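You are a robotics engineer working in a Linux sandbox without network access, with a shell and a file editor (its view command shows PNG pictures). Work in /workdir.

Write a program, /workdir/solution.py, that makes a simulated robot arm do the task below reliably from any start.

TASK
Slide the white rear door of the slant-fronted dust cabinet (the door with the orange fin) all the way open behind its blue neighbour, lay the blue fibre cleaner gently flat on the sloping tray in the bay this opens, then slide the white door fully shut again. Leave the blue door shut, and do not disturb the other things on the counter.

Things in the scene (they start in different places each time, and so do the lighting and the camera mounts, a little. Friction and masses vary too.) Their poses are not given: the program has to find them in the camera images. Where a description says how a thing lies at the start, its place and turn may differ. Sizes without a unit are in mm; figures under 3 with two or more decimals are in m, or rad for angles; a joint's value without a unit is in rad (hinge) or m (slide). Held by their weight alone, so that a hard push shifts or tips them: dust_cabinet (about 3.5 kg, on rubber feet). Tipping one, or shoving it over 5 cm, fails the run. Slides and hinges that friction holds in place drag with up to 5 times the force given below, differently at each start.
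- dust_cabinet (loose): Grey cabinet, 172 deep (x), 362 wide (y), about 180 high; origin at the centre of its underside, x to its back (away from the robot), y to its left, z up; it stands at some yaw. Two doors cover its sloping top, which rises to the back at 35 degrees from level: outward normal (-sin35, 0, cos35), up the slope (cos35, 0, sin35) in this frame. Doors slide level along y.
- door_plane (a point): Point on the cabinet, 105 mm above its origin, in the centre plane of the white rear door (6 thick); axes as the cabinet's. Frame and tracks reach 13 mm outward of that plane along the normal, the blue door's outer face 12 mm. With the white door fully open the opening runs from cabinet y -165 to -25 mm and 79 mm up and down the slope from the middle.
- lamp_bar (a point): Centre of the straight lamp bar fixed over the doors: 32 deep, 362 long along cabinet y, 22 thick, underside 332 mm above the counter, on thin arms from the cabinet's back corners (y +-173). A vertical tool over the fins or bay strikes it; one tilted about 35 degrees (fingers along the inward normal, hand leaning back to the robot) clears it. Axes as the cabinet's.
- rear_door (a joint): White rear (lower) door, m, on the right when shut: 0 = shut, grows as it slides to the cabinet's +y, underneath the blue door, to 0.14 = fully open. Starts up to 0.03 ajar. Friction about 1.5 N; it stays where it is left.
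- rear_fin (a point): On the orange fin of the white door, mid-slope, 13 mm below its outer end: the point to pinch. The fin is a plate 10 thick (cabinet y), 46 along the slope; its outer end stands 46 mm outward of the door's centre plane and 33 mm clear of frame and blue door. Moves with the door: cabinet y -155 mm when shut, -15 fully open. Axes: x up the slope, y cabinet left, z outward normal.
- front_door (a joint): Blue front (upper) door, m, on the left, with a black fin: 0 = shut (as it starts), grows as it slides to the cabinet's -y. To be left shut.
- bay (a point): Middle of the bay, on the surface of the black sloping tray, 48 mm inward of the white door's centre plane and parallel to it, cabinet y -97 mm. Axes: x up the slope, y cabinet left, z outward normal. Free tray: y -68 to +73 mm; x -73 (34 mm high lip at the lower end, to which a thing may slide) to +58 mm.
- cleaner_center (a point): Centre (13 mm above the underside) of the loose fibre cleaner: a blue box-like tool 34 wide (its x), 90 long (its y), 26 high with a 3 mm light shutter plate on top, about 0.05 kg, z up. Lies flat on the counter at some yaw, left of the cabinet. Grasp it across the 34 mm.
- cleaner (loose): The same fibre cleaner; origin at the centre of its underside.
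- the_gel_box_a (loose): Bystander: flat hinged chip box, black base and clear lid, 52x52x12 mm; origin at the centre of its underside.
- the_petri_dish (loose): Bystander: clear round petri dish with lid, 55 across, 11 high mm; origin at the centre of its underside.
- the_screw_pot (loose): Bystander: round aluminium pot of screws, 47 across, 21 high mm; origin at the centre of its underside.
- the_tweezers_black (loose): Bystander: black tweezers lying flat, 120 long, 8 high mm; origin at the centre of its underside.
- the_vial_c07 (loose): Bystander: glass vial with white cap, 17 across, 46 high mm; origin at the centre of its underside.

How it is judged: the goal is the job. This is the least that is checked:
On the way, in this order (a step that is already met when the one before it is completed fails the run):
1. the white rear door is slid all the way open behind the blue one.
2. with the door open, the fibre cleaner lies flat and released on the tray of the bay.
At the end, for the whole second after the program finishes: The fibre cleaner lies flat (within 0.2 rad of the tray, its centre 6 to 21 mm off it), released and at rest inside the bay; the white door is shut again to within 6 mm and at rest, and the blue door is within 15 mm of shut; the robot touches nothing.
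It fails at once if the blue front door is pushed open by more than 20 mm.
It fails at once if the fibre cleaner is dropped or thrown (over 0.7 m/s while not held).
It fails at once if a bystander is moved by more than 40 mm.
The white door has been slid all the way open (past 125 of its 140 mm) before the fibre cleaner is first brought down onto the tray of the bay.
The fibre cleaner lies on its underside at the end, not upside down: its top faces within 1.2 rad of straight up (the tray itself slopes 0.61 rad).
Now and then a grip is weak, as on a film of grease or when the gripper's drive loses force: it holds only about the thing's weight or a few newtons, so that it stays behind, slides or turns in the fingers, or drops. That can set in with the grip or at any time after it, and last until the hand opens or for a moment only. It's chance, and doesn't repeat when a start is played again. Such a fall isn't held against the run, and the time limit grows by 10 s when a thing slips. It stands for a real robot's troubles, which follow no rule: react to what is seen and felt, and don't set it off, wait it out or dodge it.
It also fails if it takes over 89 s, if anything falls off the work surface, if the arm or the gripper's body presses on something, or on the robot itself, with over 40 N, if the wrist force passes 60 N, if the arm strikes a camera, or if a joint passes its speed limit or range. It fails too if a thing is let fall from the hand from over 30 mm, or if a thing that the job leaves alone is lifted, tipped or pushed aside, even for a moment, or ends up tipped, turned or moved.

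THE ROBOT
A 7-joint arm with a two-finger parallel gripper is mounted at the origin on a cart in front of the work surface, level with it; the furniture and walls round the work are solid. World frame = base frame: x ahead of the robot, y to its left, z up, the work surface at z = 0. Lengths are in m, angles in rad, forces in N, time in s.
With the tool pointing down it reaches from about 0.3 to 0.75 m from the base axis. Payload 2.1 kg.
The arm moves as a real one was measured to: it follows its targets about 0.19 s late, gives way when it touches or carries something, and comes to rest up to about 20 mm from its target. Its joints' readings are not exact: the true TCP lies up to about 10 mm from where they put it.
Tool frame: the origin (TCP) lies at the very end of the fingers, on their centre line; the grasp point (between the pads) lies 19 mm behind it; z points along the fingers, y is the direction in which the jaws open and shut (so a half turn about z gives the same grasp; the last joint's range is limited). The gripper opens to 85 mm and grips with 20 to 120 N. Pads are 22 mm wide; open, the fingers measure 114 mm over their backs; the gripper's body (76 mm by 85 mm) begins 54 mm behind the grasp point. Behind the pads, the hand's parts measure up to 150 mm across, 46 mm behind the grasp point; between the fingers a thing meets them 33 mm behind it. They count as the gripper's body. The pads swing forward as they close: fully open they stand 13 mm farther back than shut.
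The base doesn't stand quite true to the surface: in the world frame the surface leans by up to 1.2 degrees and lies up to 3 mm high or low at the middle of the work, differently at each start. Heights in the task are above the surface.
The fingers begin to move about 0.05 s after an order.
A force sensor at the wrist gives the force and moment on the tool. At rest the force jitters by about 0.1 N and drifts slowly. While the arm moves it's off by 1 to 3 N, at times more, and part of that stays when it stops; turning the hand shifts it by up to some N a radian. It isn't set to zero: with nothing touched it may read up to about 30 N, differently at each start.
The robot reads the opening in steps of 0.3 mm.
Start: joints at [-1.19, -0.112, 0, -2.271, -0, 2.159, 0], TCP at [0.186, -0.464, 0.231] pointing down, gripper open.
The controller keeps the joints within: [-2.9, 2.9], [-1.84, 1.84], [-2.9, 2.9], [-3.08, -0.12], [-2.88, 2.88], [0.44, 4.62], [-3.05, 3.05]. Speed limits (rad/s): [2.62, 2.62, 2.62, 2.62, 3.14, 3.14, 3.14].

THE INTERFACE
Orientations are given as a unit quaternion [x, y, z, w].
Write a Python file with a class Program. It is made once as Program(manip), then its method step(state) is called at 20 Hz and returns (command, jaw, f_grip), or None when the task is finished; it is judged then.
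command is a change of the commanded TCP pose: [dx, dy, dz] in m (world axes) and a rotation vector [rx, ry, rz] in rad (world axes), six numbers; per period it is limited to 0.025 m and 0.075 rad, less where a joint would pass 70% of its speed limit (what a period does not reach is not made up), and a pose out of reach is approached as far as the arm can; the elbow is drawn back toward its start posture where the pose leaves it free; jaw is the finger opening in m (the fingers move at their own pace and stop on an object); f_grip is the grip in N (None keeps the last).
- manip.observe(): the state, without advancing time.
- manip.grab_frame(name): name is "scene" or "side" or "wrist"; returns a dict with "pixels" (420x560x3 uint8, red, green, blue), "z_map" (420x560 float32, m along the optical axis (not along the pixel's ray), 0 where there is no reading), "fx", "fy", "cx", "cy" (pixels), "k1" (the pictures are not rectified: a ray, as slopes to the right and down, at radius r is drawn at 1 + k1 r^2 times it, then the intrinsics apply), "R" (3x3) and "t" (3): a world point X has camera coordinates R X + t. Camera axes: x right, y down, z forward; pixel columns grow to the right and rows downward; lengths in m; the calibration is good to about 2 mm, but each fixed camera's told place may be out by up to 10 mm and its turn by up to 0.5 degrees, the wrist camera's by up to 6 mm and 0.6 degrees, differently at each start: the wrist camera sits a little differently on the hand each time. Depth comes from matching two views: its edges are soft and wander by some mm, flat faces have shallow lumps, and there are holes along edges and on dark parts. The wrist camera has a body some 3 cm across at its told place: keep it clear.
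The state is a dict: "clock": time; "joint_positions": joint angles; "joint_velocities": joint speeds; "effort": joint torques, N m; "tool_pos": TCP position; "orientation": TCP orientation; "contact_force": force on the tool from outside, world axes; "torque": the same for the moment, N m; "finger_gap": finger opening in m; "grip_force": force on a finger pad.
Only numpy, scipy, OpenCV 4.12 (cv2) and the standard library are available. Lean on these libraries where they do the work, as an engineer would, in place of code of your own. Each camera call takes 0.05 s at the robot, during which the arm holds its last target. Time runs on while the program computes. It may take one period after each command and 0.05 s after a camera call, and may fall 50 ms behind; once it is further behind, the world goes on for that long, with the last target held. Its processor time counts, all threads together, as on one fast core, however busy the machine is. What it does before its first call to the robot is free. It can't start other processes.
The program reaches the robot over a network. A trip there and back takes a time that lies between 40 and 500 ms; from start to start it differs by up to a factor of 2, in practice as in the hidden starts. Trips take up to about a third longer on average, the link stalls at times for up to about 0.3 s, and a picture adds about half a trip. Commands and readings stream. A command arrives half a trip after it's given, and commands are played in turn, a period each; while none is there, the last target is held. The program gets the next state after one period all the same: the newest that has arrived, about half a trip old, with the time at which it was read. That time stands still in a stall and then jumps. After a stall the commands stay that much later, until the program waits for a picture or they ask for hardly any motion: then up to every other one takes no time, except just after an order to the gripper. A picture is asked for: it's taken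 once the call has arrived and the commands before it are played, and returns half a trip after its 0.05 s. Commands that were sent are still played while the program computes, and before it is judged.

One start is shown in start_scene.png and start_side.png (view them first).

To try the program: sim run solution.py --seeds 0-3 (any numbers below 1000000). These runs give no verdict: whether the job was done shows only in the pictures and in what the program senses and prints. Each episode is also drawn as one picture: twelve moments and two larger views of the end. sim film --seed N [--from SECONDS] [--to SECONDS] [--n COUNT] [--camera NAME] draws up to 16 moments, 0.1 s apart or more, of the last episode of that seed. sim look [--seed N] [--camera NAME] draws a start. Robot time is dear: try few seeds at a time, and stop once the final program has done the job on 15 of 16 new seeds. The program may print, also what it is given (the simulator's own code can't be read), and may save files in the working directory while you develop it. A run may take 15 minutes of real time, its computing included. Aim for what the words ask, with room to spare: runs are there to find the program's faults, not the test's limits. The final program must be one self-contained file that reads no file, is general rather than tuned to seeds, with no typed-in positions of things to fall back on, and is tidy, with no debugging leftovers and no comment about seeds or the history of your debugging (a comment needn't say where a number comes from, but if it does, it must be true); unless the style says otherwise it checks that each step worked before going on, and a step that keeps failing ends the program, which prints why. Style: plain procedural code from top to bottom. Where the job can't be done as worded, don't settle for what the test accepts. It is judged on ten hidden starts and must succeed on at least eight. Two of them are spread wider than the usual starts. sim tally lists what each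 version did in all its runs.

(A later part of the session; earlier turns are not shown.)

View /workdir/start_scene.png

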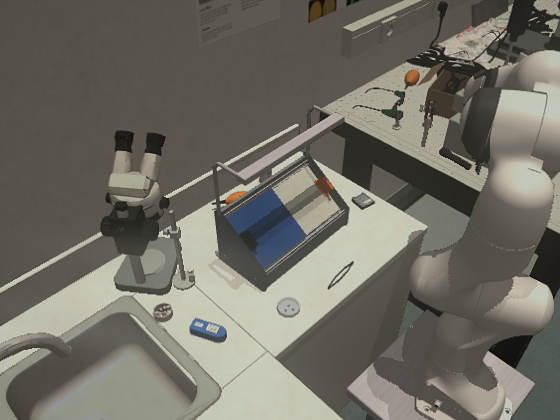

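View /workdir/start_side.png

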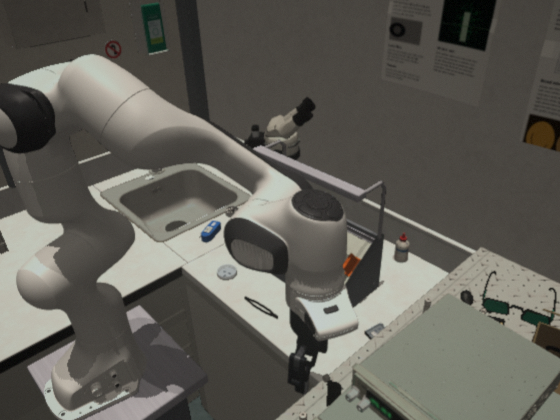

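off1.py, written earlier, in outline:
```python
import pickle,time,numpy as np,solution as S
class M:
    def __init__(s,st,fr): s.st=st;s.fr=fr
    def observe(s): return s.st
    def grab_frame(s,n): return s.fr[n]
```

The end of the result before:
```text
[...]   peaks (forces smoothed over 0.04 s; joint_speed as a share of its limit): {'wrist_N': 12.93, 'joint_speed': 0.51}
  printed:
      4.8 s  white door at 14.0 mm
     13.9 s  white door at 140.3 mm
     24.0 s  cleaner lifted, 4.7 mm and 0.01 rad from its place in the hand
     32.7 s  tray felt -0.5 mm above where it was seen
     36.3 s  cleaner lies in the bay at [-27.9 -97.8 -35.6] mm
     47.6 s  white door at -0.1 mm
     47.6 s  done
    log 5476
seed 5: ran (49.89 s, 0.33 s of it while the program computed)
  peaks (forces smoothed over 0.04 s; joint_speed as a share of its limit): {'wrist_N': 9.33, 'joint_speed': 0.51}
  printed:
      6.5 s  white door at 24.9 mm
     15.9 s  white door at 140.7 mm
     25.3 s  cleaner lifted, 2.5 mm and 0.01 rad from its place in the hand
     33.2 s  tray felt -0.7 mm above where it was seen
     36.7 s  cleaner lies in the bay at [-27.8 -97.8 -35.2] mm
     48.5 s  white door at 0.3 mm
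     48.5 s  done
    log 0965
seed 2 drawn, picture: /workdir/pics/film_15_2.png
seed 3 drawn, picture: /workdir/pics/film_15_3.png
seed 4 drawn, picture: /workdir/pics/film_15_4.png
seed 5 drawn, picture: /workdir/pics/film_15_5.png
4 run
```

```bash
cd /workdir; python3 show.py 0965; python3 show.py 5476; cat > cabs.py <<'E'
from off1 import *
import sys
for tag in sys.argv[1:]:
  log,fr=pickle.load(open(f'data/r_{tag}.pkl','rb'))
  m=M(log[0][0],{n:f for n,f,s in fr[:2]});b=S.Program(m).bot;S.calibrate_wrist_camera(b);c=S.spot_cabinet(S.look(b,'scene'));print(tag,b.mount_error*1e3,*desc(c))
  for n,f,s in fr[2:]:
    if n!='wrist' or s['tool_pos'][1]>.05:continue
    m.fr={n:f};v=S.look(b,n);c=S.measure_cabinet(v,c);print('  ',round(s['clock'],1),*desc(c),'tool',S.to_local(c,v.tool[:3,3])*1e3,s['joint_positions'])
E
python3 cabs.py 0183 2164 5476 0965
```

View /workdir/pics/film_15_4.png

View /workdir/a.png

```text
  0.0-  3.9 run_path:271         e [ 29.8  20.7 -22.6] 8.7 tr [ 0.5 -1.1 -0.1] Fmax 4.3 v 0.38 gap 84.9 0 [-0.5 -0.1  0.3 -2.8  0.   3.4 -0. ]
  4.0-  6.1 run_path:271         e [-11.    3.7   5.7] 1.3 tr [5.8 3.  6.4] Fmax 1.9 v 0.51 gap 84.9 0 [-0.6  0.1  0.2 -2.7 -0.6  3.7  0.3]
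  6.1-  7.7 run_path:271         e [ 5.3  0.  -3.1] 1.3 tr [5.5 4.  5.2] Fmax 2.3 v 0.11 gap 37.9 0 [-0.7  0.2  0.1 -2.6 -0.7  3.7  0.2]
  7.8-  8.9 run_path:271         e [ 3.2 -2.1 -1.5] 1.1 tr [8.9 0.2 5.4] Fmax 1.7 v 0.08 gap 37.9 0 [-0.7  0.3  0.2 -2.6 -0.6  3.7  0.2]
  9.0-  9.5 pull_fin:567         e [-1.5 -0.9 -1. ] 0.5 tr [8.9 0.2 5.4] Fmax 2.1 v 0.03 gap 9.3 30 [-0.8  0.4  0.2 -2.6 -0.6  3.7  0.1]
  9.6- 12.7 drag_to_stop:546     e [-8.7 22.2  4.6] 0.7 tr [8.9 0.2 5.4] Fmax 8.5 v 0.10 gap 9.3 30 [-0.4  0.3  0.2 -2.7 -0.1  3.8 -0. ]
 12.7- 12.8 drag_to_stop:554     e [-0. -0. -0.] 0.6 tr [8.9 0.2 5.4] Fmax 5.7 v 0.04 gap 9.3 30 [-0.4  0.3  0.2 -2.7 -0.1  3.8 -0. ]
 12.8- 13.5 pull_fin:569         e [-1.4  1.8 -1.4] 0.7 tr [8.9 0.2 5.4] Fmax 8.2 v 0.07 gap 37.9 0 [-0.4  0.3  0.2 -2.7 -0.1  3.8 -0. ]
 13.6- 14.4 run_path:271         e [-22.8   0.3  15.4] 1.6 tr [5.9 3.1 2.8] Fmax 1.9 v 0.13 gap 37.9 0 [-0.4  0.2  0.2 -2.7 -0.2  3.8  0. ]
 14.5- 15.4 run_path:271         e [-8.4 -8.5  7.6] 0.2 tr [-2.5  3.9  4.2] Fmax 2.0 v 0.28 gap 37.9 0 [-0.5  0.1  0.1 -2.8 -0.5  3.7  0.2]
 15.5- 18.9 run_path:271         e [ 9.5 64.4 -7.9] 6.1 tr [ 1.5  5.4 -0.3] Fmax 3.4 v 0.41 gap 84.9 0 [ 0.2 -0.   0.1 -2.7 -0.   2.9  0. ]
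 19.0- 19.8 run_path:271         e [-5.9 13.3  2.8] 2.9 tr [ 3.9  6.3 -3.9] Fmax 1.9 v 0.17 gap 84.9 0 [ 0.3  0.1  0.2 -2.6  0.1  2.9 -0.2]
 19.8- 21.4 run_path:271         e [3.6 1.8 1.2] 1.5 tr [ 3.4  9.6 -1.7] Fmax 2.1 v 0.12 gap 54.1 0 [ 0.4  0.2  0.1 -2.4  0.   2.9 -0.1]
 21.4- 22.9 run_path:271         e [ 2.2  1.3 -0.9] 0.1 tr [ 5.7  8.3 -1.1] Fmax 1.5 v 0.06 gap 54.1 0 [ 0.4  0.4  0.1 -2.4  0.   3.  -0.1]
 23.0- 23.5 grasp_cleaner:633    e [-1.2 -0.5 -2.7] 0.3 tr [ 5.7  8.3 -1.1] Fmax 2.3 v 0.01 gap 32.8 46 [ 0.4  0.4  0.1 -2.4  0.   3.  -0.1]
 23.5- 24.9 run_path:271         e [-9.9 -4.6  5.8] 0.9 tr [-2.9  4.4 -2.4] Fmax 2.5 v 0.10 gap 32.8 46 [ 0.4  0.2  0.1 -2.4  0.   2.9 -0.1]
 24.9- 28.3 run_path:271         e [34.7  1.4 15.8] 10.8 tr [ 2.1  1.8 -2.7] Fmax 3.5 v 0.38 gap 32.8 46 [ 0.   0.  -0.3 -2.8 -0.   3.5 -0. ]
 28.3- 29.1 run_path:271         e [ 8.5 -8.3  2.1] 3.2 tr [ 5.   0.4 -0.7] Fmax 3.1 v 0.47 gap 32.8 46 [-0.2  0.2 -0.2 -2.7 -0.4  3.8  0.2]
 29.2- 30.1 run_path:271         e [ 5.4 -1.7 -2.5] 0.6 tr [5.7 1.1 2.4] Fmax 2.4 v 0.23 gap 32.8 46 [-0.4  0.3 -0.1 -2.7 -0.6  3.8  0.2]
 30.1- 31.9 run_path:271         e [ 2.7 -0.3 -3.5] 0.2 tr [ 6.5 -2.1  3.6] Fmax 2.1 v 0.07 gap 32.8 46 [-0.5  0.5  0.1 -2.5 -0.4  3.8  0.1]
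 31.9- 33.1 lower_until_felt:317 e [ 2.9  0.2 -5.8] 0.4 tr [ 6.5 -2.1  3.6] Fmax 1.4 v 0.04 gap 32.8 46 [-0.5  0.6  0.2 -2.5 -0.3  3.8 -0. ]
 33.2- 33.7 lay_cleaner:707      e [-1.7  0.3 -1.7] 0.6 tr [ 6.5 -2.1  3.6] Fmax 9.0 v 0.02 gap 47.0 0 [-0.6  0.6  0.2 -2.5 -0.3  3.8 -0. ]
 33.8- 35.3 run_path:271         e [-16.8   3.8  13. ] 1.7 tr [-1.8  4.1 -3.1] Fmax 1.8 v 0.13 gap 47.0 0 [-0.7  0.3  0.2 -2.7 -0.4  3.8  0. ]
 35.3- 36.2 run_path:271         e [-6.6  2.  12.7] 0.7 tr [-6.4  1.3  2. ] Fmax 2.0 v 0.14 gap 84.9 0 [-0.7  0.2  0.3 -2.7 -0.5  3.7  0.2]
 36.3- 39.2 run_path:271         e [5.8 0.8 2.6] 1.1 tr [ 6.6 -0.1  0.3] Fmax 2.4 v 0.24 gap 37.9 0 [-0.4  0.1  0.2 -2.8 -0.2  3.7  0.1]
 39.2- 40.5 run_path:271         e [ 1.4 -0.8 -4. ] 0.3 tr [8.2 0.2 1.7] Fmax 1.4 v 0.09 gap 37.9 0 [-0.3  0.3  0.2 -2.7 -0.1  3.8  0. ]
 40.5- 41.2 pull_fin:567         e [-2.8  0.4  1.2] 0.3 tr [8.2 0.2 1.7] Fmax 4.9 v 0.06 gap 9.3 31 [-0.3  0.3  0.1 -2.7 -0.1  3.8  0. ]
 41.2- 44.8 drag_to_stop:546     e [ -4.5 -24.1   1.1] 0.9 tr [8.2 0.2 1.7] Fmax 6.8 v 0.11 gap 9.3 31 [-0.8  0.4  0.2 -2.5 -0.7  3.7  0.1]
 44.9- 44.9 drag_to_stop:554     e [0. 0. 0.] 0.9 tr [8.2 0.2 1.7] Fmax 5.4 v 0.05 gap 9.3 31 [-0.8  0.4  0.3 -2.5 -0.7  3.7  0.1]
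 44.9- 45.7 pull_fin:569         e [-5.   0.1 -0.8] 1.1 tr [8.2 0.2 1.7] Fmax 8.5 v 0.13 gap 37.9 0 [-0.9  0.4  0.3 -2.5 -0.6  3.7  0.1]
 45.7- 46.7 run_path:271         e [-21.7   3.1  13.8] 2.1 tr [-0.8  0.2 -2.4] Fmax 1.7 v 0.15 gap 37.9 0 [-1.   0.3  0.4 -2.5 -0.7  3.7  0.1]
 46.7- 47.9 run_path:271         e [-5.9  4.6  9.7] 2.0 tr [-9.5  2.4  5.7] Fmax 2.9 v 0.20 gap 37.9 0 [-0.9  0.1  0.5 -2.7 -0.6  3.7  0.2]
 48.0- 48.0                      e [-5.   1.8  8.9] 2.0 tr [-9.5  2.4  5.7] Fmax 1.0 v 0.12 gap 37.9 0 [-0.9  0.1  0.5 -2.7 -0.6  3.7  0.2]
  0.0-  3.6 run_path:271         e [ 26.6  12.9 -18.9] 7.1 tr [ 1.4 -0.7 -0.8] Fmax 2.8 v 0.38 gap 84.9 0 [-0.5 -0.1  0.2 -2.8 -0.   3.4  0. ]
  3.7-  4.3 run_path:271         e [10.2  3.9  4. ] 4.2 tr [ 5.2 -2.   3. ] Fmax 2.1 v 0.33 gap 84.9 0 [-0.5  0.1  0.2 -2.7 -0.2  3.6  0.1]
  4.4-  5.9 run_path:271         e [ 4.4 -4.9 -2.7] 0.4 tr [ 8.3 -1.3  1.8] Fmax 2.5 v 0.17 gap 37.9 0 [-0.7  0.2  0.1 -2.6 -0.6  3.6  0.2]
  5.9-  6.9 run_path:271         e [ 4.9  0.5 -1.8] 1.2 tr [10.  -0.1  2. ] Fmax 1.4 v 0.07 gap 37.9 0 [-0.7  0.3  0.2 -2.5 -0.5  3.6  0.1]
  7.0-  7.5 pull_fin:567         e [-0.9  0.1  2.8] 0.9 tr [10.  -0.1  2. ] Fmax 6.1 v 0.05 gap 9.3 31 [-0.7  0.4  0.2 -2.5 -0.5  3.6  0.1]
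  7.5- 11.2 drag_to_stop:546     e [-5.4 31.   7.4] 1.1 tr [10.  -0.1  2. ] Fmax 10.8 v 0.11 gap 9.3 35 [-0.2  0.3  0.1 -2.6  0.1  3.7 -0.1]
 11.2- 11.2 drag_to_stop:554     e [-0. -0. -0.] 1.2 tr [10.  -0.1  2. ] Fmax 10.9 v 0.04 gap 9.3 36 [-0.2  0.3  0.1 -2.6  0.1  3.7 -0.1]
 11.3- 11.8 pull_fin:569         e [-1.3  1.6  1.6] 0.7 tr [10.  -0.1  2. ] Fmax 11.6 v 0.15 gap 37.9 0 [-0.2  0.3  0.1 -2.6  0.   3.7 -0.1]
 11.9- 12.7 run_path:271         e [-21.3   3.1  13. ] 1.2 tr [6.3 1.1 1.6] Fmax 1.2 v 0.12 gap 37.9 0 [-0.2  0.3  0.1 -2.6  0.   3.7 -0. ]
 12.7- 13.6 run_path:271         e [-8.8 -0.5  9.3] 0.2 tr [-1.3  4.3  3.8] Fmax 2.4 v 0.27 gap 37.9 0 [-0.3  0.2  0.  -2.7 -0.3  3.7  0.1]
 13.6- 16.6 run_path:271         e [13.4 67.9 -8.7] 6.3 tr [ 2.6 -1.1 -0.9] Fmax 4.6 v 0.37 gap 84.9 0 [-0.1  0.1  0.3 -2.6 -0.   2.9  0. ]
 16.6- 18.1 run_path:271         e [-9.5 -2.2  4.2] 4.3 tr [-0.4 -1.5  6.1] Fmax 4.5 v 0.51 gap 84.9 0 [ 0.4  0.   0.1 -2.6 -0.4  2.7  1.4]
 18.2- 20.6 run_path:271         e [ 2.1 -0.5 -3.5] 0.3 tr [ 5.2 10.3 -2.1] Fmax 1.7 v 0.10 gap 54.1 0 [ 0.4  0.1  0.  -2.6 -0.5  2.7  1.4]
 20.6- 21.9 run_path:271         e [ 0.6 -0.2 -2.9] 0.3 tr [ 6.8  9.6 -3.1] Fmax 1.2 v 0.06 gap 54.1 0 [ 0.5  0.2 -0.1 -2.5 -0.6  2.9  1.5]
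 22.0- 22.4 grasp_cleaner:633    e [-2.3 -1.3 -0.7] 0.1 tr [ 6.8  9.6 -3.1] Fmax 1.1 v 0.03 gap 33.1 46 [ 0.5  0.3 -0.1 -2.5 -0.6  2.9  1.5]
 22.5- 23.7 run_path:271         e [-10.4  -4.2   6.9] 1.2 tr [-4.6  5.3 -2.8] Fmax 1.9 v 0.10 gap 33.1 46 [ 0.5  0.1 -0.1 -2.5 -0.5  2.7  1.4]
 23.7- 27.8 run_path:271         e [32.9 -8.5 10.4] 9.6 tr [-2.1  3.1  2.8] Fmax 3.0 v 0.38 gap 33.1 46 [-0.1  0.1 -0.1 -2.7  0.   3.5 -0. ]
 27.8- 28.8 run_path:271         e [6.2 5.3 4.2] 1.4 tr [5.9 2.1 2.2] Fmax 2.0 v 0.36 gap 33.1 46 [-0.4  0.3 -0.  -2.6 -0.4  3.7  0.1]
 28.9- 29.8 run_path:271         e [ 5.8 -3.3 -3.5] 0.5 tr [6.9 0.5 3.6] Fmax 1.0 v 0.05 gap 33.1 46 [-0.4  0.3  0.  -2.6 -0.3  3.7  0.1]
 29.8- 31.5 run_path:271         e [ 3.2 -0.3 -4.4] 0.1 tr [ 7.7 -1.7  5.3] Fmax 1.6 v 0.07 gap 33.1 46 [-0.4  0.5  0.1 -2.4 -0.2  3.8  0. ]
 31.5- 32.7 lower_until_felt:317 e [ 2.4 -0.4 -5.3] 0.2 tr [ 7.7 -1.7  5.3] Fmax 1.4 v 0.04 gap 33.1 46 [-0.5  0.6  0.1 -2.4 -0.2  3.8 -0. ]
 32.7- 33.1 lay_cleaner:707      e [-1.8  0.2 -1.2] 0.4 tr [ 7.7 -1.7  5.3] Fmax 8.0 v 0.02 gap 47.0 0 [-0.5  0.6  0.1 -2.4 -0.2  3.8 -0. ]
 33.2- 34.8 run_path:271         e [-16.2   5.7  10.7] 1.7 tr [-1.   3.4 -1.7] Fmax 2.0 v 0.13 gap 47.0 0 [-0.6  0.3  0.2 -2.6 -0.3  3.7 -0. ]
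 34.9- 35.8 run_path:271         e [-6.   4.5 12.2] 0.6 tr [-6.1  2.5  3.6] Fmax 2.4 v 0.13 gap 84.9 0 [-0.6  0.2  0.2 -2.7 -0.3  3.7  0.1]
 35.9- 38.2 run_path:271         e [ 6.   0.4 -0.1] 0.9 tr [ 7.4 -0.7  3.1] Fmax 2.8 v 0.28 gap 37.9 0 [-0.3  0.2  0.2 -2.7  0.   3.6 -0.1]
 38.3- 39.4 run_path:271         e [ 2.9 -0.1 -4.5] 0.1 tr [9.1 0.5 3.1] Fmax 1.4 v 0.09 gap 37.9 0 [-0.2  0.3  0.1 -2.6  0.   3.7 -0.1]
 39.5- 40.1 pull_fin:567         e [-2.4  0.9  1.1] 0.3 tr [9.1 0.5 3.1] Fmax 4.8 v 0.06 gap 9.6 30 [-0.2  0.3  0.1 -2.6  0.   3.7 -0.1]
 40.2- 44.3 drag_to_stop:546     e [ -7.8 -35.4   0.7] 1.4 tr [9.1 0.5 3.1] Fmax 10.7 v 0.11 gap 9.6 32 [-0.8  0.4  0.3 -2.5 -0.5  3.7  0.1]
 44.4- 44.4 drag_to_stop:554     e [0. 0. 0.] 1.6 tr [9.1 0.5 3.1] Fmax 10.3 v 0.04 gap 9.6 33 [-0.8  0.4  0.3 -2.5 -0.6  3.7  0.1]
 44.5- 45.1 pull_fin:569         e [-7.8 -3.9  0.1] 1.1 tr [9.1 0.5 3.1] Fmax 13.6 v 0.20 gap 37.9 0 [-0.8  0.4  0.3 -2.5 -0.5  3.7  0. ]
 45.2- 46.1 run_path:271         e [-23.3   6.   16.3] 2.0 tr [ 0.  -0.8  0.8] Fmax 1.5 v 0.13 gap 37.9 0 [-0.9  0.3  0.3 -2.5 -0.5  3.7  0.1]
 46.1- 47.2 run_path:271         e [-6.9  8.4  9.5] 1.6 tr [-7.4  2.9  5.3] Fmax 2.3 v 0.25 gap 37.9 0 [-0.7  0.2  0.4 -2.7 -0.3  3.6  0.1]
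 47.2- 47.2                      e [-6.   2.6  8.2] 1.6 tr [-7.4  2.9  5.3] Fmax 1.0 v 0.12 gap 37.9 0 [-0.7  0.2  0.4 -2.7 -0.3  3.6  0.1]
0183 [-3.6  1.7  0.8] [586.1 -77.4  91.3] -6.5 35.0
   4.4 [588.2 -89.6 109.1] -8.5 35.6 tool [-17.3 -59.9  87.2] [-0.6  0.   0.1 -2.8 -0.4  3.7  0.1]
   5.3 [588.  -89.7 109.1] -8.5 35.6 tool [-13.5 -68.3  84.8] [-0.6  0.1  0.1 -2.8 -0.5  3.7  0.2]
   13.7 [587.9 -89.6 109.2] -8.5 35.6 tool [-12.3 -71.5  78.4] [-0.6  0.1  0.1 -2.8 -0.5  3.7  0.2]
   29.6 [587.2 -91.2 109.3] -8.2 35.7 tool [-22.5 -96.1  45.4] [-0.5  0.3 -0.1 -2.7 -0.6  3.8  0.2]
   37.4 [587.8 -89.6 108.8] -8.5 35.7 tool [-14.  -69.8  84.4] [-0.8  0.1  0.3 -2.8 -0.6  3.7  0.2]
   48.3 [587.6 -90.1 108.4] -8.5 35.6 tool [-16.3 -67.9  84.7] [-0.9  0.1  0.4 -2.8 -0.5  3.7  0.2]
2164 [0.9 1.2 4.9] [579.8 -86.4 106.6] 3.9 35.0
   4.8 [574.9 -95.3 106.6] 0.4 36.6 tool [ -3.9 -70.7  80.8] [-0.8  0.2  0.1 -2.6 -1.   3.7  0.4]
   14.1 [574.9 -95.  106.7] 0.4 36.7 tool [-16.5 -69.8  80.9] [-0.9  0.2  0.2 -2.7 -0.9  3.8  0.3]
   29.5 [574.6 -96.5 106.8] 0.7 36.7 tool [-19.1 -95.9  46.3] [-0.7  0.3 -0.  -2.6 -0.9  3.8  0.3]
   36.7 [574.8 -95.1 106.1] 0.4 36.7 tool [-11.7 -67.9  81.4] [-1.2  0.2  0.5 -2.7 -0.8  3.7  0.2]
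   46.9 [574.6 -95.5 105.4] 0.4 36.6 tool [-14.4 -65.4  81.4] [-1.4  0.2  0.7 -2.7 -0.8  3.7  0.2]
5476 [ 1.4  1.  -3.6] [625.9 -69.7 107.4] -6.7 35.0
   4.8 [630.9 -71.7 111.9] -7.5 35.2 tool [-22.3 -72.   82.9] [-0.5  0.1  0.2 -2.7 -0.3  3.6  0.1]
   13.9 [631.2 -71.4 112.1] -7.2 35.2 tool [-12.8 -73.3  78. ] [-0.4  0.1  0.  -2.7 -0.3  3.7  0.1]
   29.2 [630.1 -72.9 112. ] -7.7 35.3 tool [-22.4 -94.9  48.3] [-0.4  0.3  0.  -2.6 -0.4  3.7  0.1]
   36.3 [631.2 -71.5 111.9] -7.2 35.2 tool [-14.1 -69.6  83.5] [-0.6  0.1  0.2 -2.7 -0.3  3.6  0.1]
   47.6 [631.1 -71.9 111.6] -7.2 35.1 tool [-14.4 -65.7  84.8] [-0.7  0.1  0.3 -2.7 -0.3  3.6  0.1]
0965 [ 4.6  2.5 -1.3] [613.  -52.5 103. ] 1.7 35.0
   5.2 [599.5 -51.1 108.2] -4.7 35.4 tool [  3.3 -82.2  74.5] [-0.7  0.1  0.2 -2.7 -0.7  3.7  0.3]
   6.5 [599.5 -50.5 108.4] -4.7 35.4 tool [ -8.8 -71.   76.8] [-0.6  0.1  0.2 -2.7 -0.6  3.7  0.2]
   15.9 [599.8 -50.2 108.7] -4.7 35.5 tool [-13.9 -72.3  81.5] [-0.5  0.1  0.1 -2.8 -0.5  3.7  0.2]
   29.5 [599.3 -52.  109.1] -4.7 35.6 tool [ -25.4 -101.9   46.3] [-0.3  0.3 -0.1 -2.7 -0.6  3.8  0.2]
   36.7 [599.7 -50.2 108.3] -4.7 35.4 tool [-13.8 -69.9  83.1] [-0.7  0.1  0.3 -2.8 -0.5  3.7  0.2]
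   48.5 [599.6 -50.6 108. ] -4.7 35.4 tool [-17.  -69.   86.2] [-0.8  0.1  0.4 -2.8 -0.5  3.7  0.2]
```

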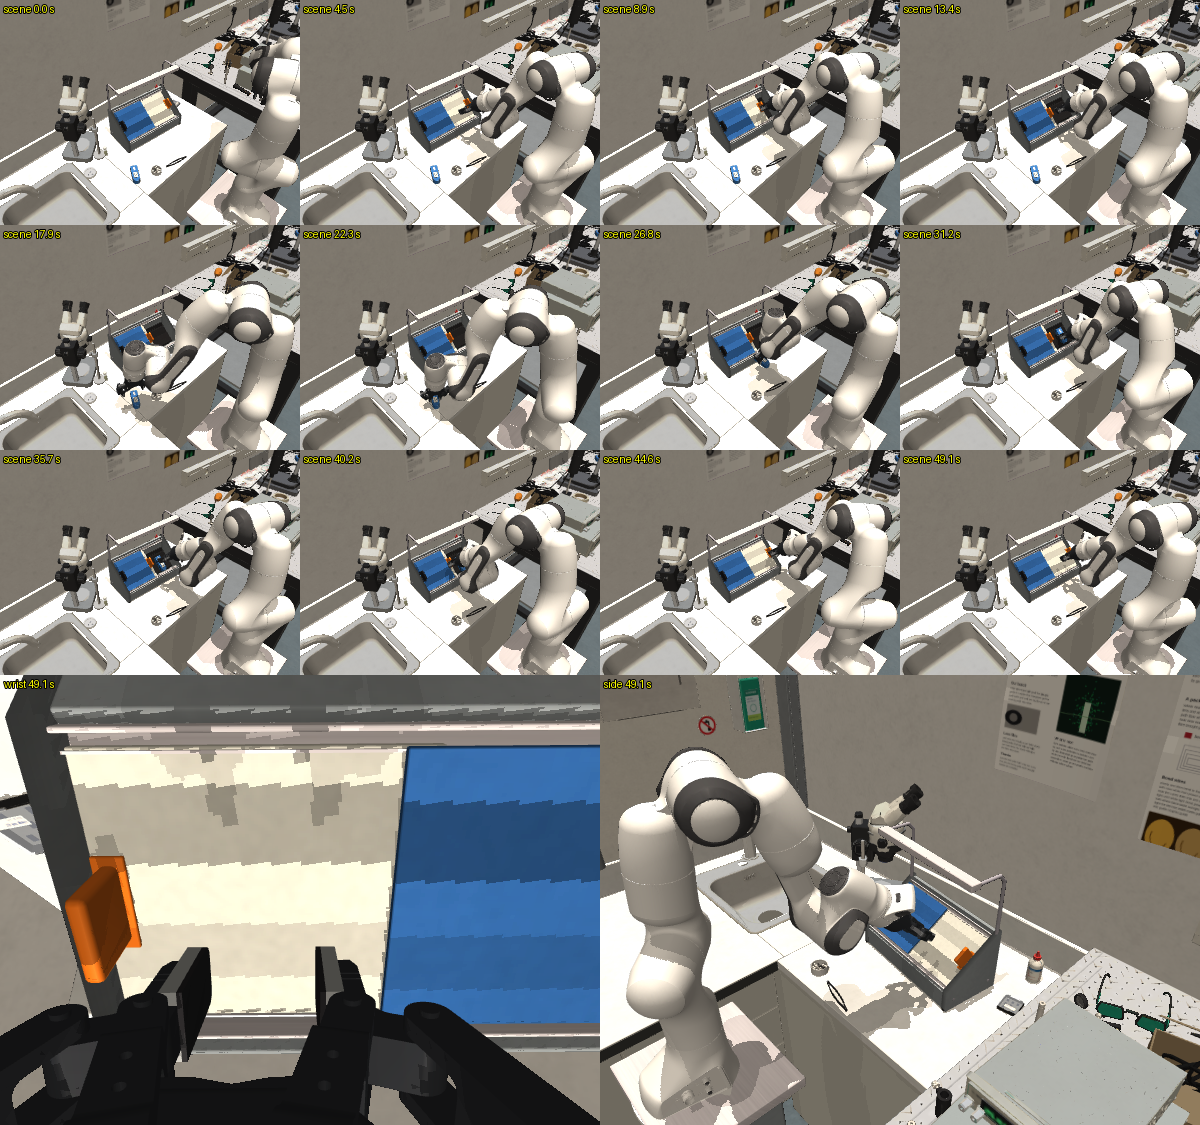

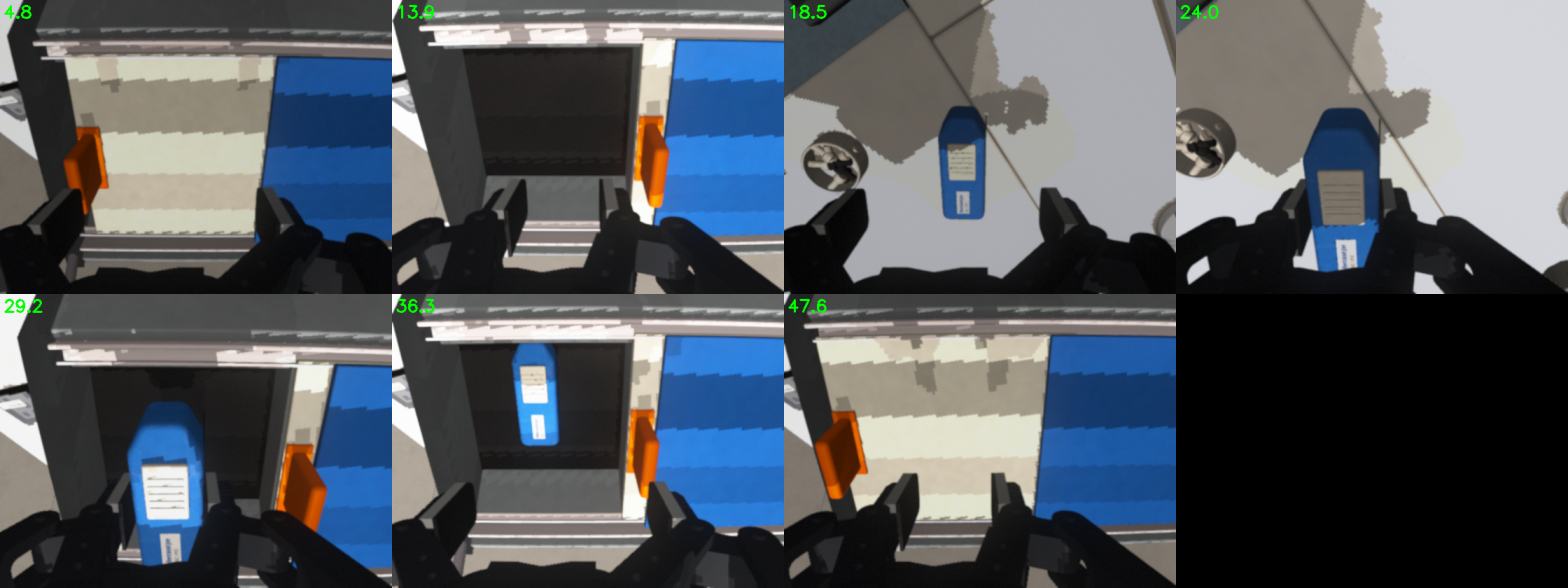

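```bash
cd /workdir; cat > col.py <<'E'
from off1 import *
import cv2,sys,glob
for p in sorted(glob.glob('data/r_*.pkl')):
  log,fr=pickle.load(open(p,'rb'));o=[]
  for n,f,s in [fr[1]]+fr[3:]:
    hsv=cv2.cvtColor(f['pixels'],cv2.COLOR_RGB2HSV);px=f['pixels'].astype(int)
    m=S.morph(cv2.inRange(hsv,(95,80,45),(125,255,255))>0,cv2.MORPH_ERODE,5)
    g=(f['z_map']>0)&(f['z_map']<.11)&(hsv[...,2]<60)
    og=S.morph(cv2.inRange(hsv,(0,100,40),(28,255,255))>0,cv2.MORPH_ERODE,5)
    P=lambda a:np.percentile(a,[1,99]).astype(int).tolist() if len(a) else None
    print(p[7:11],n,'blue H',P(hsv[m,0]),'S',P(hsv[m,1]),'V',P(hsv[m,2]),'B-R',P((px[...,2]-px[...,0])[m]),'grip B-R',P((px[...,2]-px[...,0])[g]),'| orange',P(hsv[og,0]),P(hsv[og,1]),P(hsv[og,2]))
E
python3 col.py; sed -n '/^def note/,$p' solution.py
```

```text
0183 scene blue H [106, 109] S [162, 184] V [52, 137] B-R [35, 89] grip B-R None | orange [11, 19] [136, 217] [70, 195]
0183 wrist blue H [107, 110] S [191, 222] V [53, 125] B-R [42, 102] grip B-R [-4, 5] | orange [10, 13] [248, 255] [70, 237]
0183 wrist blue H [107, 109] S [189, 204] V [101, 210] B-R [77, 165] grip B-R [-1, 6] | orange [11, 26] [255, 255] [130, 255]
0183 wrist blue H [106, 107] S [186, 221] V [71, 132] B-R [58, 108] grip B-R [-4, 5] | orange None None None
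0183 wrist blue H [105, 108] S [182, 234] V [47, 158] B-R [38, 130] grip B-R [-3, 5] | orange None None None
0183 wrist blue H [104, 109] S [181, 207] V [88, 236] B-R [67, 183] grip B-R [-1, 6] | orange [11, 23] [253, 255] [114, 255]
0183 wrist blue H [104, 109] S [186, 206] V [92, 238] B-R [70, 181] grip B-R [-3, 5] | orange [11, 24] [255, 255] [120, 255]
0183 wrist blue H [107, 110] S [192, 219] V [57, 132] B-R [45, 108] grip B-R [-3, 5] | orange [10, 13] [248, 255] [74, 243]
0627 scene blue H [105, 108] S [152, 170] V [61, 127] B-R [38, 76] grip B-R None | orange [11, 19] [103, 212] [60, 212]
0627 wrist blue H [106, 110] S [124, 210] V [60, 121] B-R [33, 96] grip B-R [-7, 5] | orange [10, 12] [252, 255] [81, 223]
0627 wrist blue H [106, 111] S [123, 194] V [117, 211] B-R [60, 159] grip B-R [-6, 7] | orange [9, 19] [112, 255] [57, 255]
0627 wrist blue H [105, 110] S [106, 203] V [55, 136] B-R [24, 102] grip B-R [-9, 4] | orange None None None
0627 wrist blue H [105, 108] S [129, 207] V [63, 165] B-R [34, 131] grip B-R [-6, 4] | orange None None None
0627 wrist blue H [105, 111] S [122, 201] V [90, 205] B-R [45, 156] grip B-R [-10, 4] | orange [9, 15] [216, 255] [133, 250]
0627 wrist blue H [103, 111] S [124, 194] V [113, 236] B-R [61, 165] grip B-R [-7, 16] | orange [8, 19] [114, 255] [56, 255]
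0627 wrist blue H [107, 110] S [123, 204] V [74, 144] B-R [39, 112] grip B-R [-4, 9] | orange [10, 13] [255, 255] [97, 239]
0965 scene blue H [105, 108] S [152, 177] V [62, 183] B-R [41, 111] grip B-R None | orange [10, 19] [100, 218] [54, 197]
0965 wrist blue H [107, 109] S [198, 216] V [76, 177] B-R [61, 144] grip B-R [-5, 5] | orange [9, 17] [244, 255] [63, 238]
0965 wrist blue H [107, 109] S [198, 213] V [86, 196] B-R [68, 158] grip B-R [-4, 5] | orange [9, 19] [248, 255] [71, 247]
0965 wrist blue H [105, 107] S [184, 219] V [65, 100] B-R [53, 82] grip B-R [-5, 5] | orange None None None
0965 wrist blue H [104, 107] S [180, 223] V [54, 130] B-R [42, 103] grip B-R [-3, 5] | orange None None None
0965 wrist blue H [103, 109] S [183, 216] V [57, 231] B-R [45, 182] grip B-R [-3, 5] | orange [9, 18] [246, 255] [69, 246]
0965 wrist blue H [104, 109] S [190, 212] V [86, 227] B-R [68, 176] grip B-R [-5, 5] | orange [9, 19] [248, 255] [71, 247]
0965 wrist blue H [107, 109] S [198, 214] V [82, 188] B-R [65, 153] grip B-R [-4, 5] | orange [9, 17] [245, 255] [68, 243]
2164 scene blue H [106, 109] S [159, 184] V [50, 122] B-R [34, 81] grip B-R None | orange [10, 20] [131, 215] [69, 198]
2164 wrist blue H [106, 109] S [187, 204] V [96, 227] B-R [72, 179] grip B-R [-2, 5] | orange [11, 23] [255, 255] [156, 255]
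2164 wrist blue H [105, 108] S [181, 219] V [63, 185] B-R [49, 150] grip B-R [-4, 4] | orange None None None
2164 wrist blue H [105, 108] S [177, 212] V [78, 213] B-R [59, 166] grip B-R [-3, 4] | orange None None None
2164 wrist blue H [104, 109] S [183, 210] V [72, 233] B-R [55, 184] grip B-R [-3, 5] | orange [10, 18] [255, 255] [120, 254]
2164 wrist blue H [102, 109] S [182, 204] V [95, 247] B-R [72, 182] grip B-R [-4, 4] | orange [11, 23] [255, 255] [156, 255]
2164 wrist blue H [107, 109] S [189, 214] V [62, 165] B-R [48, 135] grip B-R [-3, 4] | orange [10, 14] [253, 255] [104, 246]
5476 scene blue H [106, 108] S [126, 155] V [87, 162] B-R [45, 91] grip B-R None | orange [8, 19] [136, 191] [73, 174]
5476 wrist blue H [105, 108] S [183, 210] V [150, 228] B-R [111, 183] grip B-R [-2, 11] | orange [9, 21] [202, 255] [105, 253]
5476 wrist blue H [106, 109] S [161, 195] V [47, 144] B-R [31, 107] grip B-R [-3, 5] | orange None None None
5476 wrist blue H [106, 109] S [152, 205] V [55, 178] B-R [34, 141] grip B-R [-2, 8] | orange None None None
5476 wrist blue H [105, 108] S [173, 214] V [72, 231] B-R [56, 174] grip B-R [-4, 9] | orange [9, 16] [224, 255] [82, 244]
5476 wrist blue H [103, 108] S [178, 210] V [132, 246] B-R [95, 185] grip B-R [-2, 10] | orange [9, 21] [203, 255] [101, 253]
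5476 wrist blue H [106, 108] S [182, 218] V [103, 171] B-R [78, 139] grip B-R [-3, 11] | orange [10, 15] [241, 255] [64, 230]
def note(bot, text):
    print(f"{bot.state['clock']:5.1f} s  {text}")


def inspect_cabinet(bot, cabinet):
    """From nearby, go to the look pose; returns the picture, the cabinet pose and the door's opening."""
    for _ in range(TRIES):
        yield from travel(bot, hand_at(cabinet, LOOK_POINT), within=0.012)
        view = look(bot, "wrist")
        expected, cabinet = cabinet, measure_cabinet(view, cabinet)
        if np.linalg.norm(cabinet[:3, 3] - expected[:3, 3]) < 0.012:
            return view, cabinet, measure_door(view, cabinet)
    raise Failure("the pictures of the cabinet do not agree")


def drag_to_stop(bot, direction, distance, zero):
    """Drag the pinched fin until the end stop, about distance away, is felt, or the fin is lost.

    Across the track the hand gives way, so that it does not shove the cabinet.
    """
    start = bot.state["tool_pos"]
    commanded, drags = 0.0, []
    while commanded < distance + 0.04 and abs(bot.state["finger_gap"] - FIN_THICKNESS) < 0.006:
        step = DT * np.clip(4 * (distance - commanded), 0.02, min(0.075, 0.02 + 4 * commanded))
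        load = force(bot) - zero
        drag = -load @ direction
        give = 0.0015 * DT * bot.fresh * (load + drag * direction)
        commanded += step
        yield from tick(bot, shifted(bot.goal, step * direction + give))
        left = distance - (bot.state["tool_pos"] - start) @ direction
        if 0.005 < left < distance - 0.003:
            drags.append(drag)
        usual = np.median(drags[-12:]) if drags else 7.5
        if drag > 14 or (left < 0.005 and drag > usual + 2):
            break
    relax(bot)
    yield from hold(bot, 0.1)


def pull_fin(bot, cabinet, door, goal):
    """Pinch the fin, slide it to the end stop at goal, let go and back off."""
    def at(y, z):
        return hand_at(cabinet, (PINCH_X, y, z))

    clear = FIN_TOP_Z + 0.018
    bot.jaw = JAW_FIN
    yield from travel(bot, at(FIN_SHUT_Y + door, clear), speed=0.15, within=0.006)
    if (yield from move(bot, at(FIN_SHUT_Y + door, PINCH_Z), speed=0.06, within=0.004, max_force=7)):
        zero = force(bot, 4)
        yield from set_jaw(bot, 0.0, GRIP_FIN)
        yield from drag_to_stop(bot, np.sign(goal - DOOR_TRAVEL / 2) * cabinet[:3, 1], abs(goal - door), zero)
        yield from set_jaw(bot, JAW_FIN)
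    y = to_local(cabinet, bot.goal[:3, 3])[1]
    yield from travel(bot, at(y, clear + 0.005), speed=0.1, within=0.025, max_force=30)


def slide_door(bot, cabinet, door, goal, tolerance):
    """Slide the white door until the camera sees it at goal; returns the cabinet pose."""
    for _ in range(TRIES):
        yield from pull_fin(bot, cabinet, door, goal)
        _, cabinet, door = yield from inspect_cabinet(bot, cabinet)
        note(bot, f"white door at {door * 1000:.1f} mm")
        if abs(door - goal) < tolerance:
            return cabinet
    raise Failure(f"the white door will not slide to {goal * 1000:.0f} mm")


def lane(cabinet, y):
    return to_world(level_frame(cabinet), (LANE_X, y, LANE_Z)), LEAN


def lane_beside(cabinet, point):
    return lane(cabinet, min(to_local(level_frame(cabinet), point)[1], 0.26))


def gate(cabinet):
    """Where the hand passes between the lane and the doors."""
    return to_world(cabinet, (-0.03, BAY_Y + 0.01, 0.065)), SLOPE + LEAN


def grasp_pose(cleaner, along=0.0, above=0.0):
    return hand_at(cleaner, (along, 0, -GRASP_BELOW_CENTRE)) @ pose((0, 0, -above))


def best_way_round(cleaner, stop, obstacles):
    """Of the two ways to take the cleaner from a stop in the lane, the one that leaves the arm more room."""
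    def score(candidate):
        joints, room = upright_joints(*stop), []
        start = kinematics(joints)[0]
        knots = [pose_error(goal, start) for goal in (start, grasp_pose(candidate, above=0.08), grasp_pose(candidate))]
        for row in smooth_path(knots, 0.5, 3.0):
            joints = follow(joints, displaced(start, row), 3)
            room.append(clearance(joints, obstacles))
        twist = abs(joints[6])
        return min(*room, 0.05) - 0.005 * twist - (twist > 2.6)

    return max(cleaner, cleaner @ pose(rotation=turn("z", np.pi)), key=score)


def free_place_to_grasp(view, cleaner):
    """The place along the cleaner, nearest its middle, where the fingers come down on nothing."""
    hand = view.valid & (to_local(view.tool, view.points)[..., 2] < 0.01)
    x, y, z = to_local(cleaner, view.points[view.valid & ~morph(hand, cv2.MORPH_DILATE, 21)]).T
    beside = (np.abs(y) > HALF[1] + 0.007) & (np.abs(y) < JAW_CLEANER / 2 + 0.019) & (z > -0.007) & (z < 0.04)
    return min((0, -0.01, 0.01, -0.02, 0.02), key=lambda along: np.sum(np.abs(x[beside] - along) < 0.018) // 25)


def grasp_cleaner(bot, cabinet, view, cleaner, lift):
    """Take the cleaner and lift it along its normal; False, with the hand empty, if it did not hold."""
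    along = free_place_to_grasp(view, cleaner)
    grasp = grasp_pose(cleaner, along)
    raised = shifted(grasp, lift * cleaner[:3, 2])
    bot.jaw = JAW_CLEANER
    yield from travel(bot, shifted(grasp, max(0.045, lift - 0.03) * cleaner[:3, 2]), speed=0.12)
    if (yield from move(bot, grasp, speed=0.05, within=0.0025, max_force=6)):
        gap = yield from set_jaw(bot, 0.0, GRIP_CLEANER)
        if abs(gap - 2 * HALF[1]) < 0.005:
            yield from move(bot, raised, speed=0.09, within=0.012, abort=lambda: dropped(bot))
            view = look(bot, "wrist")
            held = None if dropped(bot) else measure_cleaner(view, cabinet)
            if held is not None:
                slip = pose_error(grasp_pose(held, along), view.tool)
                note(bot, f"cleaner lifted, {np.linalg.norm(slip[:3]) * 1000:.1f} mm and "
                          f"{np.linalg.norm(slip[3:]):.2f} rad from its place in the hand")
                if np.linalg.norm(slip[:3]) < 0.008 and np.linalg.norm(slip[3:]) < 0.15:
                    return True
            if not dropped(bot):
                yield from move(bot, grasp, speed=0.035, max_force=4, abort=lambda: dropped(bot))
        yield from set_jaw(bot, JAW_CLEANER)
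    note(bot, "the grasp did not hold")
    yield from travel(bot, raised, speed=0.1, within=0.012, max_force=30)
    return False


def dropped(bot):
    return bot.state["finger_gap"] < 0.022


def fetch_cleaner(bot, cabinet, cleaner, obstacles):
    """From the look pose, fetch the cleaner from the counter; False if it was lost on the way.

    Either way the hand ends up in front of the bay.
    """
    beside = lane_beside(cabinet, cleaner[:3, 3])
    cleaner = best_way_round(cleaner, beside, obstacles)
    bot.jaw = JAW_OPEN
    yield from swing(bot, gate(cabinet), lane(cabinet, BAY_Y + 0.01), beside)
    holding = False
    for _ in range(TRIES):
        yield from travel(bot, grasp_pose(cleaner, above=0.08), within=0.012)
        view = look(bot, "wrist")
        seen = measure_cleaner(view, cabinet)
        if seen is None:
            break
        cleaner = seen
        holding = yield from grasp_cleaner(bot, cabinet, view, cleaner, 0.065)
        if holding:
            break
    yield from swing(bot, lane_beside(cabinet, cleaner[:3, 3]), lane(cabinet, BAY_Y + 0.01), gate(cabinet), speed=0.2)
    yield from travel(bot, over_bay(cabinet), within=0.008)
    return holding and not dropped(bot)


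def over_bay(cabinet):
    return hand_at(cabinet, (LIP_X + HALF[0] + 0.008, BAY_Y, 0.05))


def lay_cleaner(bot, cabinet):
    """From over the bay, lower the cleaner until the tray is felt, let go and back off."""
    view = look(bot, "wrist")
    cabinet = measure_cabinet(view, cabinet)
    held = measure_cleaner(view, cabinet)
    if held is None:
        held = view.tool @ np.linalg.inv(grasp_pose(np.eye(4)))
    in_hand = np.linalg.inv(view.tool) @ held

    # Lean so that the cleaner is parallel to the tray, as far as there is room to.
    lean = np.clip(np.arctan2(in_hand[2, 0], in_hand[0, 0]), LEAN - 0.06, LEAN + 0.12)
    corners = np.mgrid[-1:2:2, -1:2:2, -1:2:2].reshape(3, -1).T * HALF
    low = to_world(pose(rotation=hand_rotation(lean)) @ in_hand, corners).min(axis=0)
    x, z = LIP_X + 0.008 - low[0], TRAY_Z - low[2]
    outward = cabinet[:3, 2]

    yield from travel(bot, hand_at(cabinet, (x, BAY_Y, z + 0.075), lean), speed=0.06, within=0.006)
    if (yield from move(bot, hand_at(cabinet, (x, BAY_Y, z + 0.008), lean), speed=0.05, within=0.003,
                        max_force=6, abort=lambda: dropped(bot))):
        felt = yield from lower_until_felt(bot, -outward, 0.02)
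        note(bot, f"tray {'felt' if felt else 'not felt'} "
                  f"{(to_local(cabinet, bot.state['tool_pos'])[2] - z) * 1000:.1f} mm above where it was seen")
    yield from set_jaw(bot, JAW_IN_BAY)
    yield from travel(bot, hand_at(cabinet, (x, BAY_Y, 0.055), lean), speed=0.09, within=0.02, max_force=30)


def stow_cleaner(bot, cabinet, cleaner, obstacles):
    """Bring the cleaner into the bay, from wherever it lies; returns the cabinet pose and door opening."""
    for _ in range(TRIES):
        if (yield from fetch_cleaner(bot, cabinet, cleaner, obstacles)):
            yield from lay_cleaner(bot, cabinet)
        bot.jaw = JAW_OPEN
        view, cabinet, door = yield from inspect_cabinet(bot, cabinet)
        cleaner = measure_cleaner(view, cabinet)
        if cleaner is not None and lies_in_bay(cleaner, cabinet):
            note(bot, f"cleaner lies in the bay at {np.round(to_local(cabinet, cleaner[:3, 3]) * 1000, 1)} mm")
            return cabinet, door
        cleaner = find_cleaner(bot, cabinet)
    raise Failure("the cleaner could not be laid in the bay")


def find_cleaner(bot, cabinet):
    for name in ("scene", "side"):
        cleaner = spot_cleaner(look(bot, name), cabinet)
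        if cleaner is not None:
            return cleaner
    raise Failure("the cleaner is not in sight")


def job(bot):
    calibrate_wrist_camera(bot)
    scene = look(bot, "scene")
    seen_at = spot_cabinet(scene)
    rough = pose((*seen_at[:2, 3], DOOR_PLANE_HEIGHT), seen_at[:3, :3])

    risen = bot.goal[:3, 3] + (0, 0, 0.06)
    halfway = to_world(level_frame(rough), (-0.17, -0.17, 0.25))
    yield from swing(bot, (risen, 0), (halfway, LEAN), (to_world(rough, (-0.02, -0.08, 0.09)), SLOPE + LEAN))
    _, cabinet, door = yield from inspect_cabinet(bot, rough)
    note(bot, f"white door at {door * 1000:.1f} mm")

    scene.points += cabinet[:3, 3] - seen_at[:3, 3]
    obstacles = map_obstacles(scene, cabinet)
    cleaner = spot_cleaner(scene, cabinet)

    cabinet = yield from slide_door(bot, cabinet, door, DOOR_TRAVEL, 0.005)
    if cleaner is None:
        cleaner = find_cleaner(bot, cabinet)
    cabinet, door = yield from stow_cleaner(bot, cabinet, cleaner, obstacles)
    yield from slide_door(bot, cabinet, door, 0.0, 0.003)
    note(bot, "done")


class Program:
    def __init__(self, manip):
        state = manip.observe()
        start = tool_pose(state)
        self.bot = SimpleNamespace(
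            manip=manip, state=state, fresh=True, jaw=JAW_OPEN, grip=GRIP_FIN,
            goal=start, sent=start, joints=state["joint_positions"],
            trail=deque([start] * 16, maxlen=16), trim=np.zeros(6),
            forces=deque([state["contact_force"]], maxlen=10), rays={}, mount=None, mount_error=np.zeros(3))
        self.commands = job(self.bot)

    def step(self, state):
        self.bot.state = state
        try:
            return next(self.commands, None)
        except Failure as reason:
            note(self.bot, f"stopped: {reason}")
            return None
```

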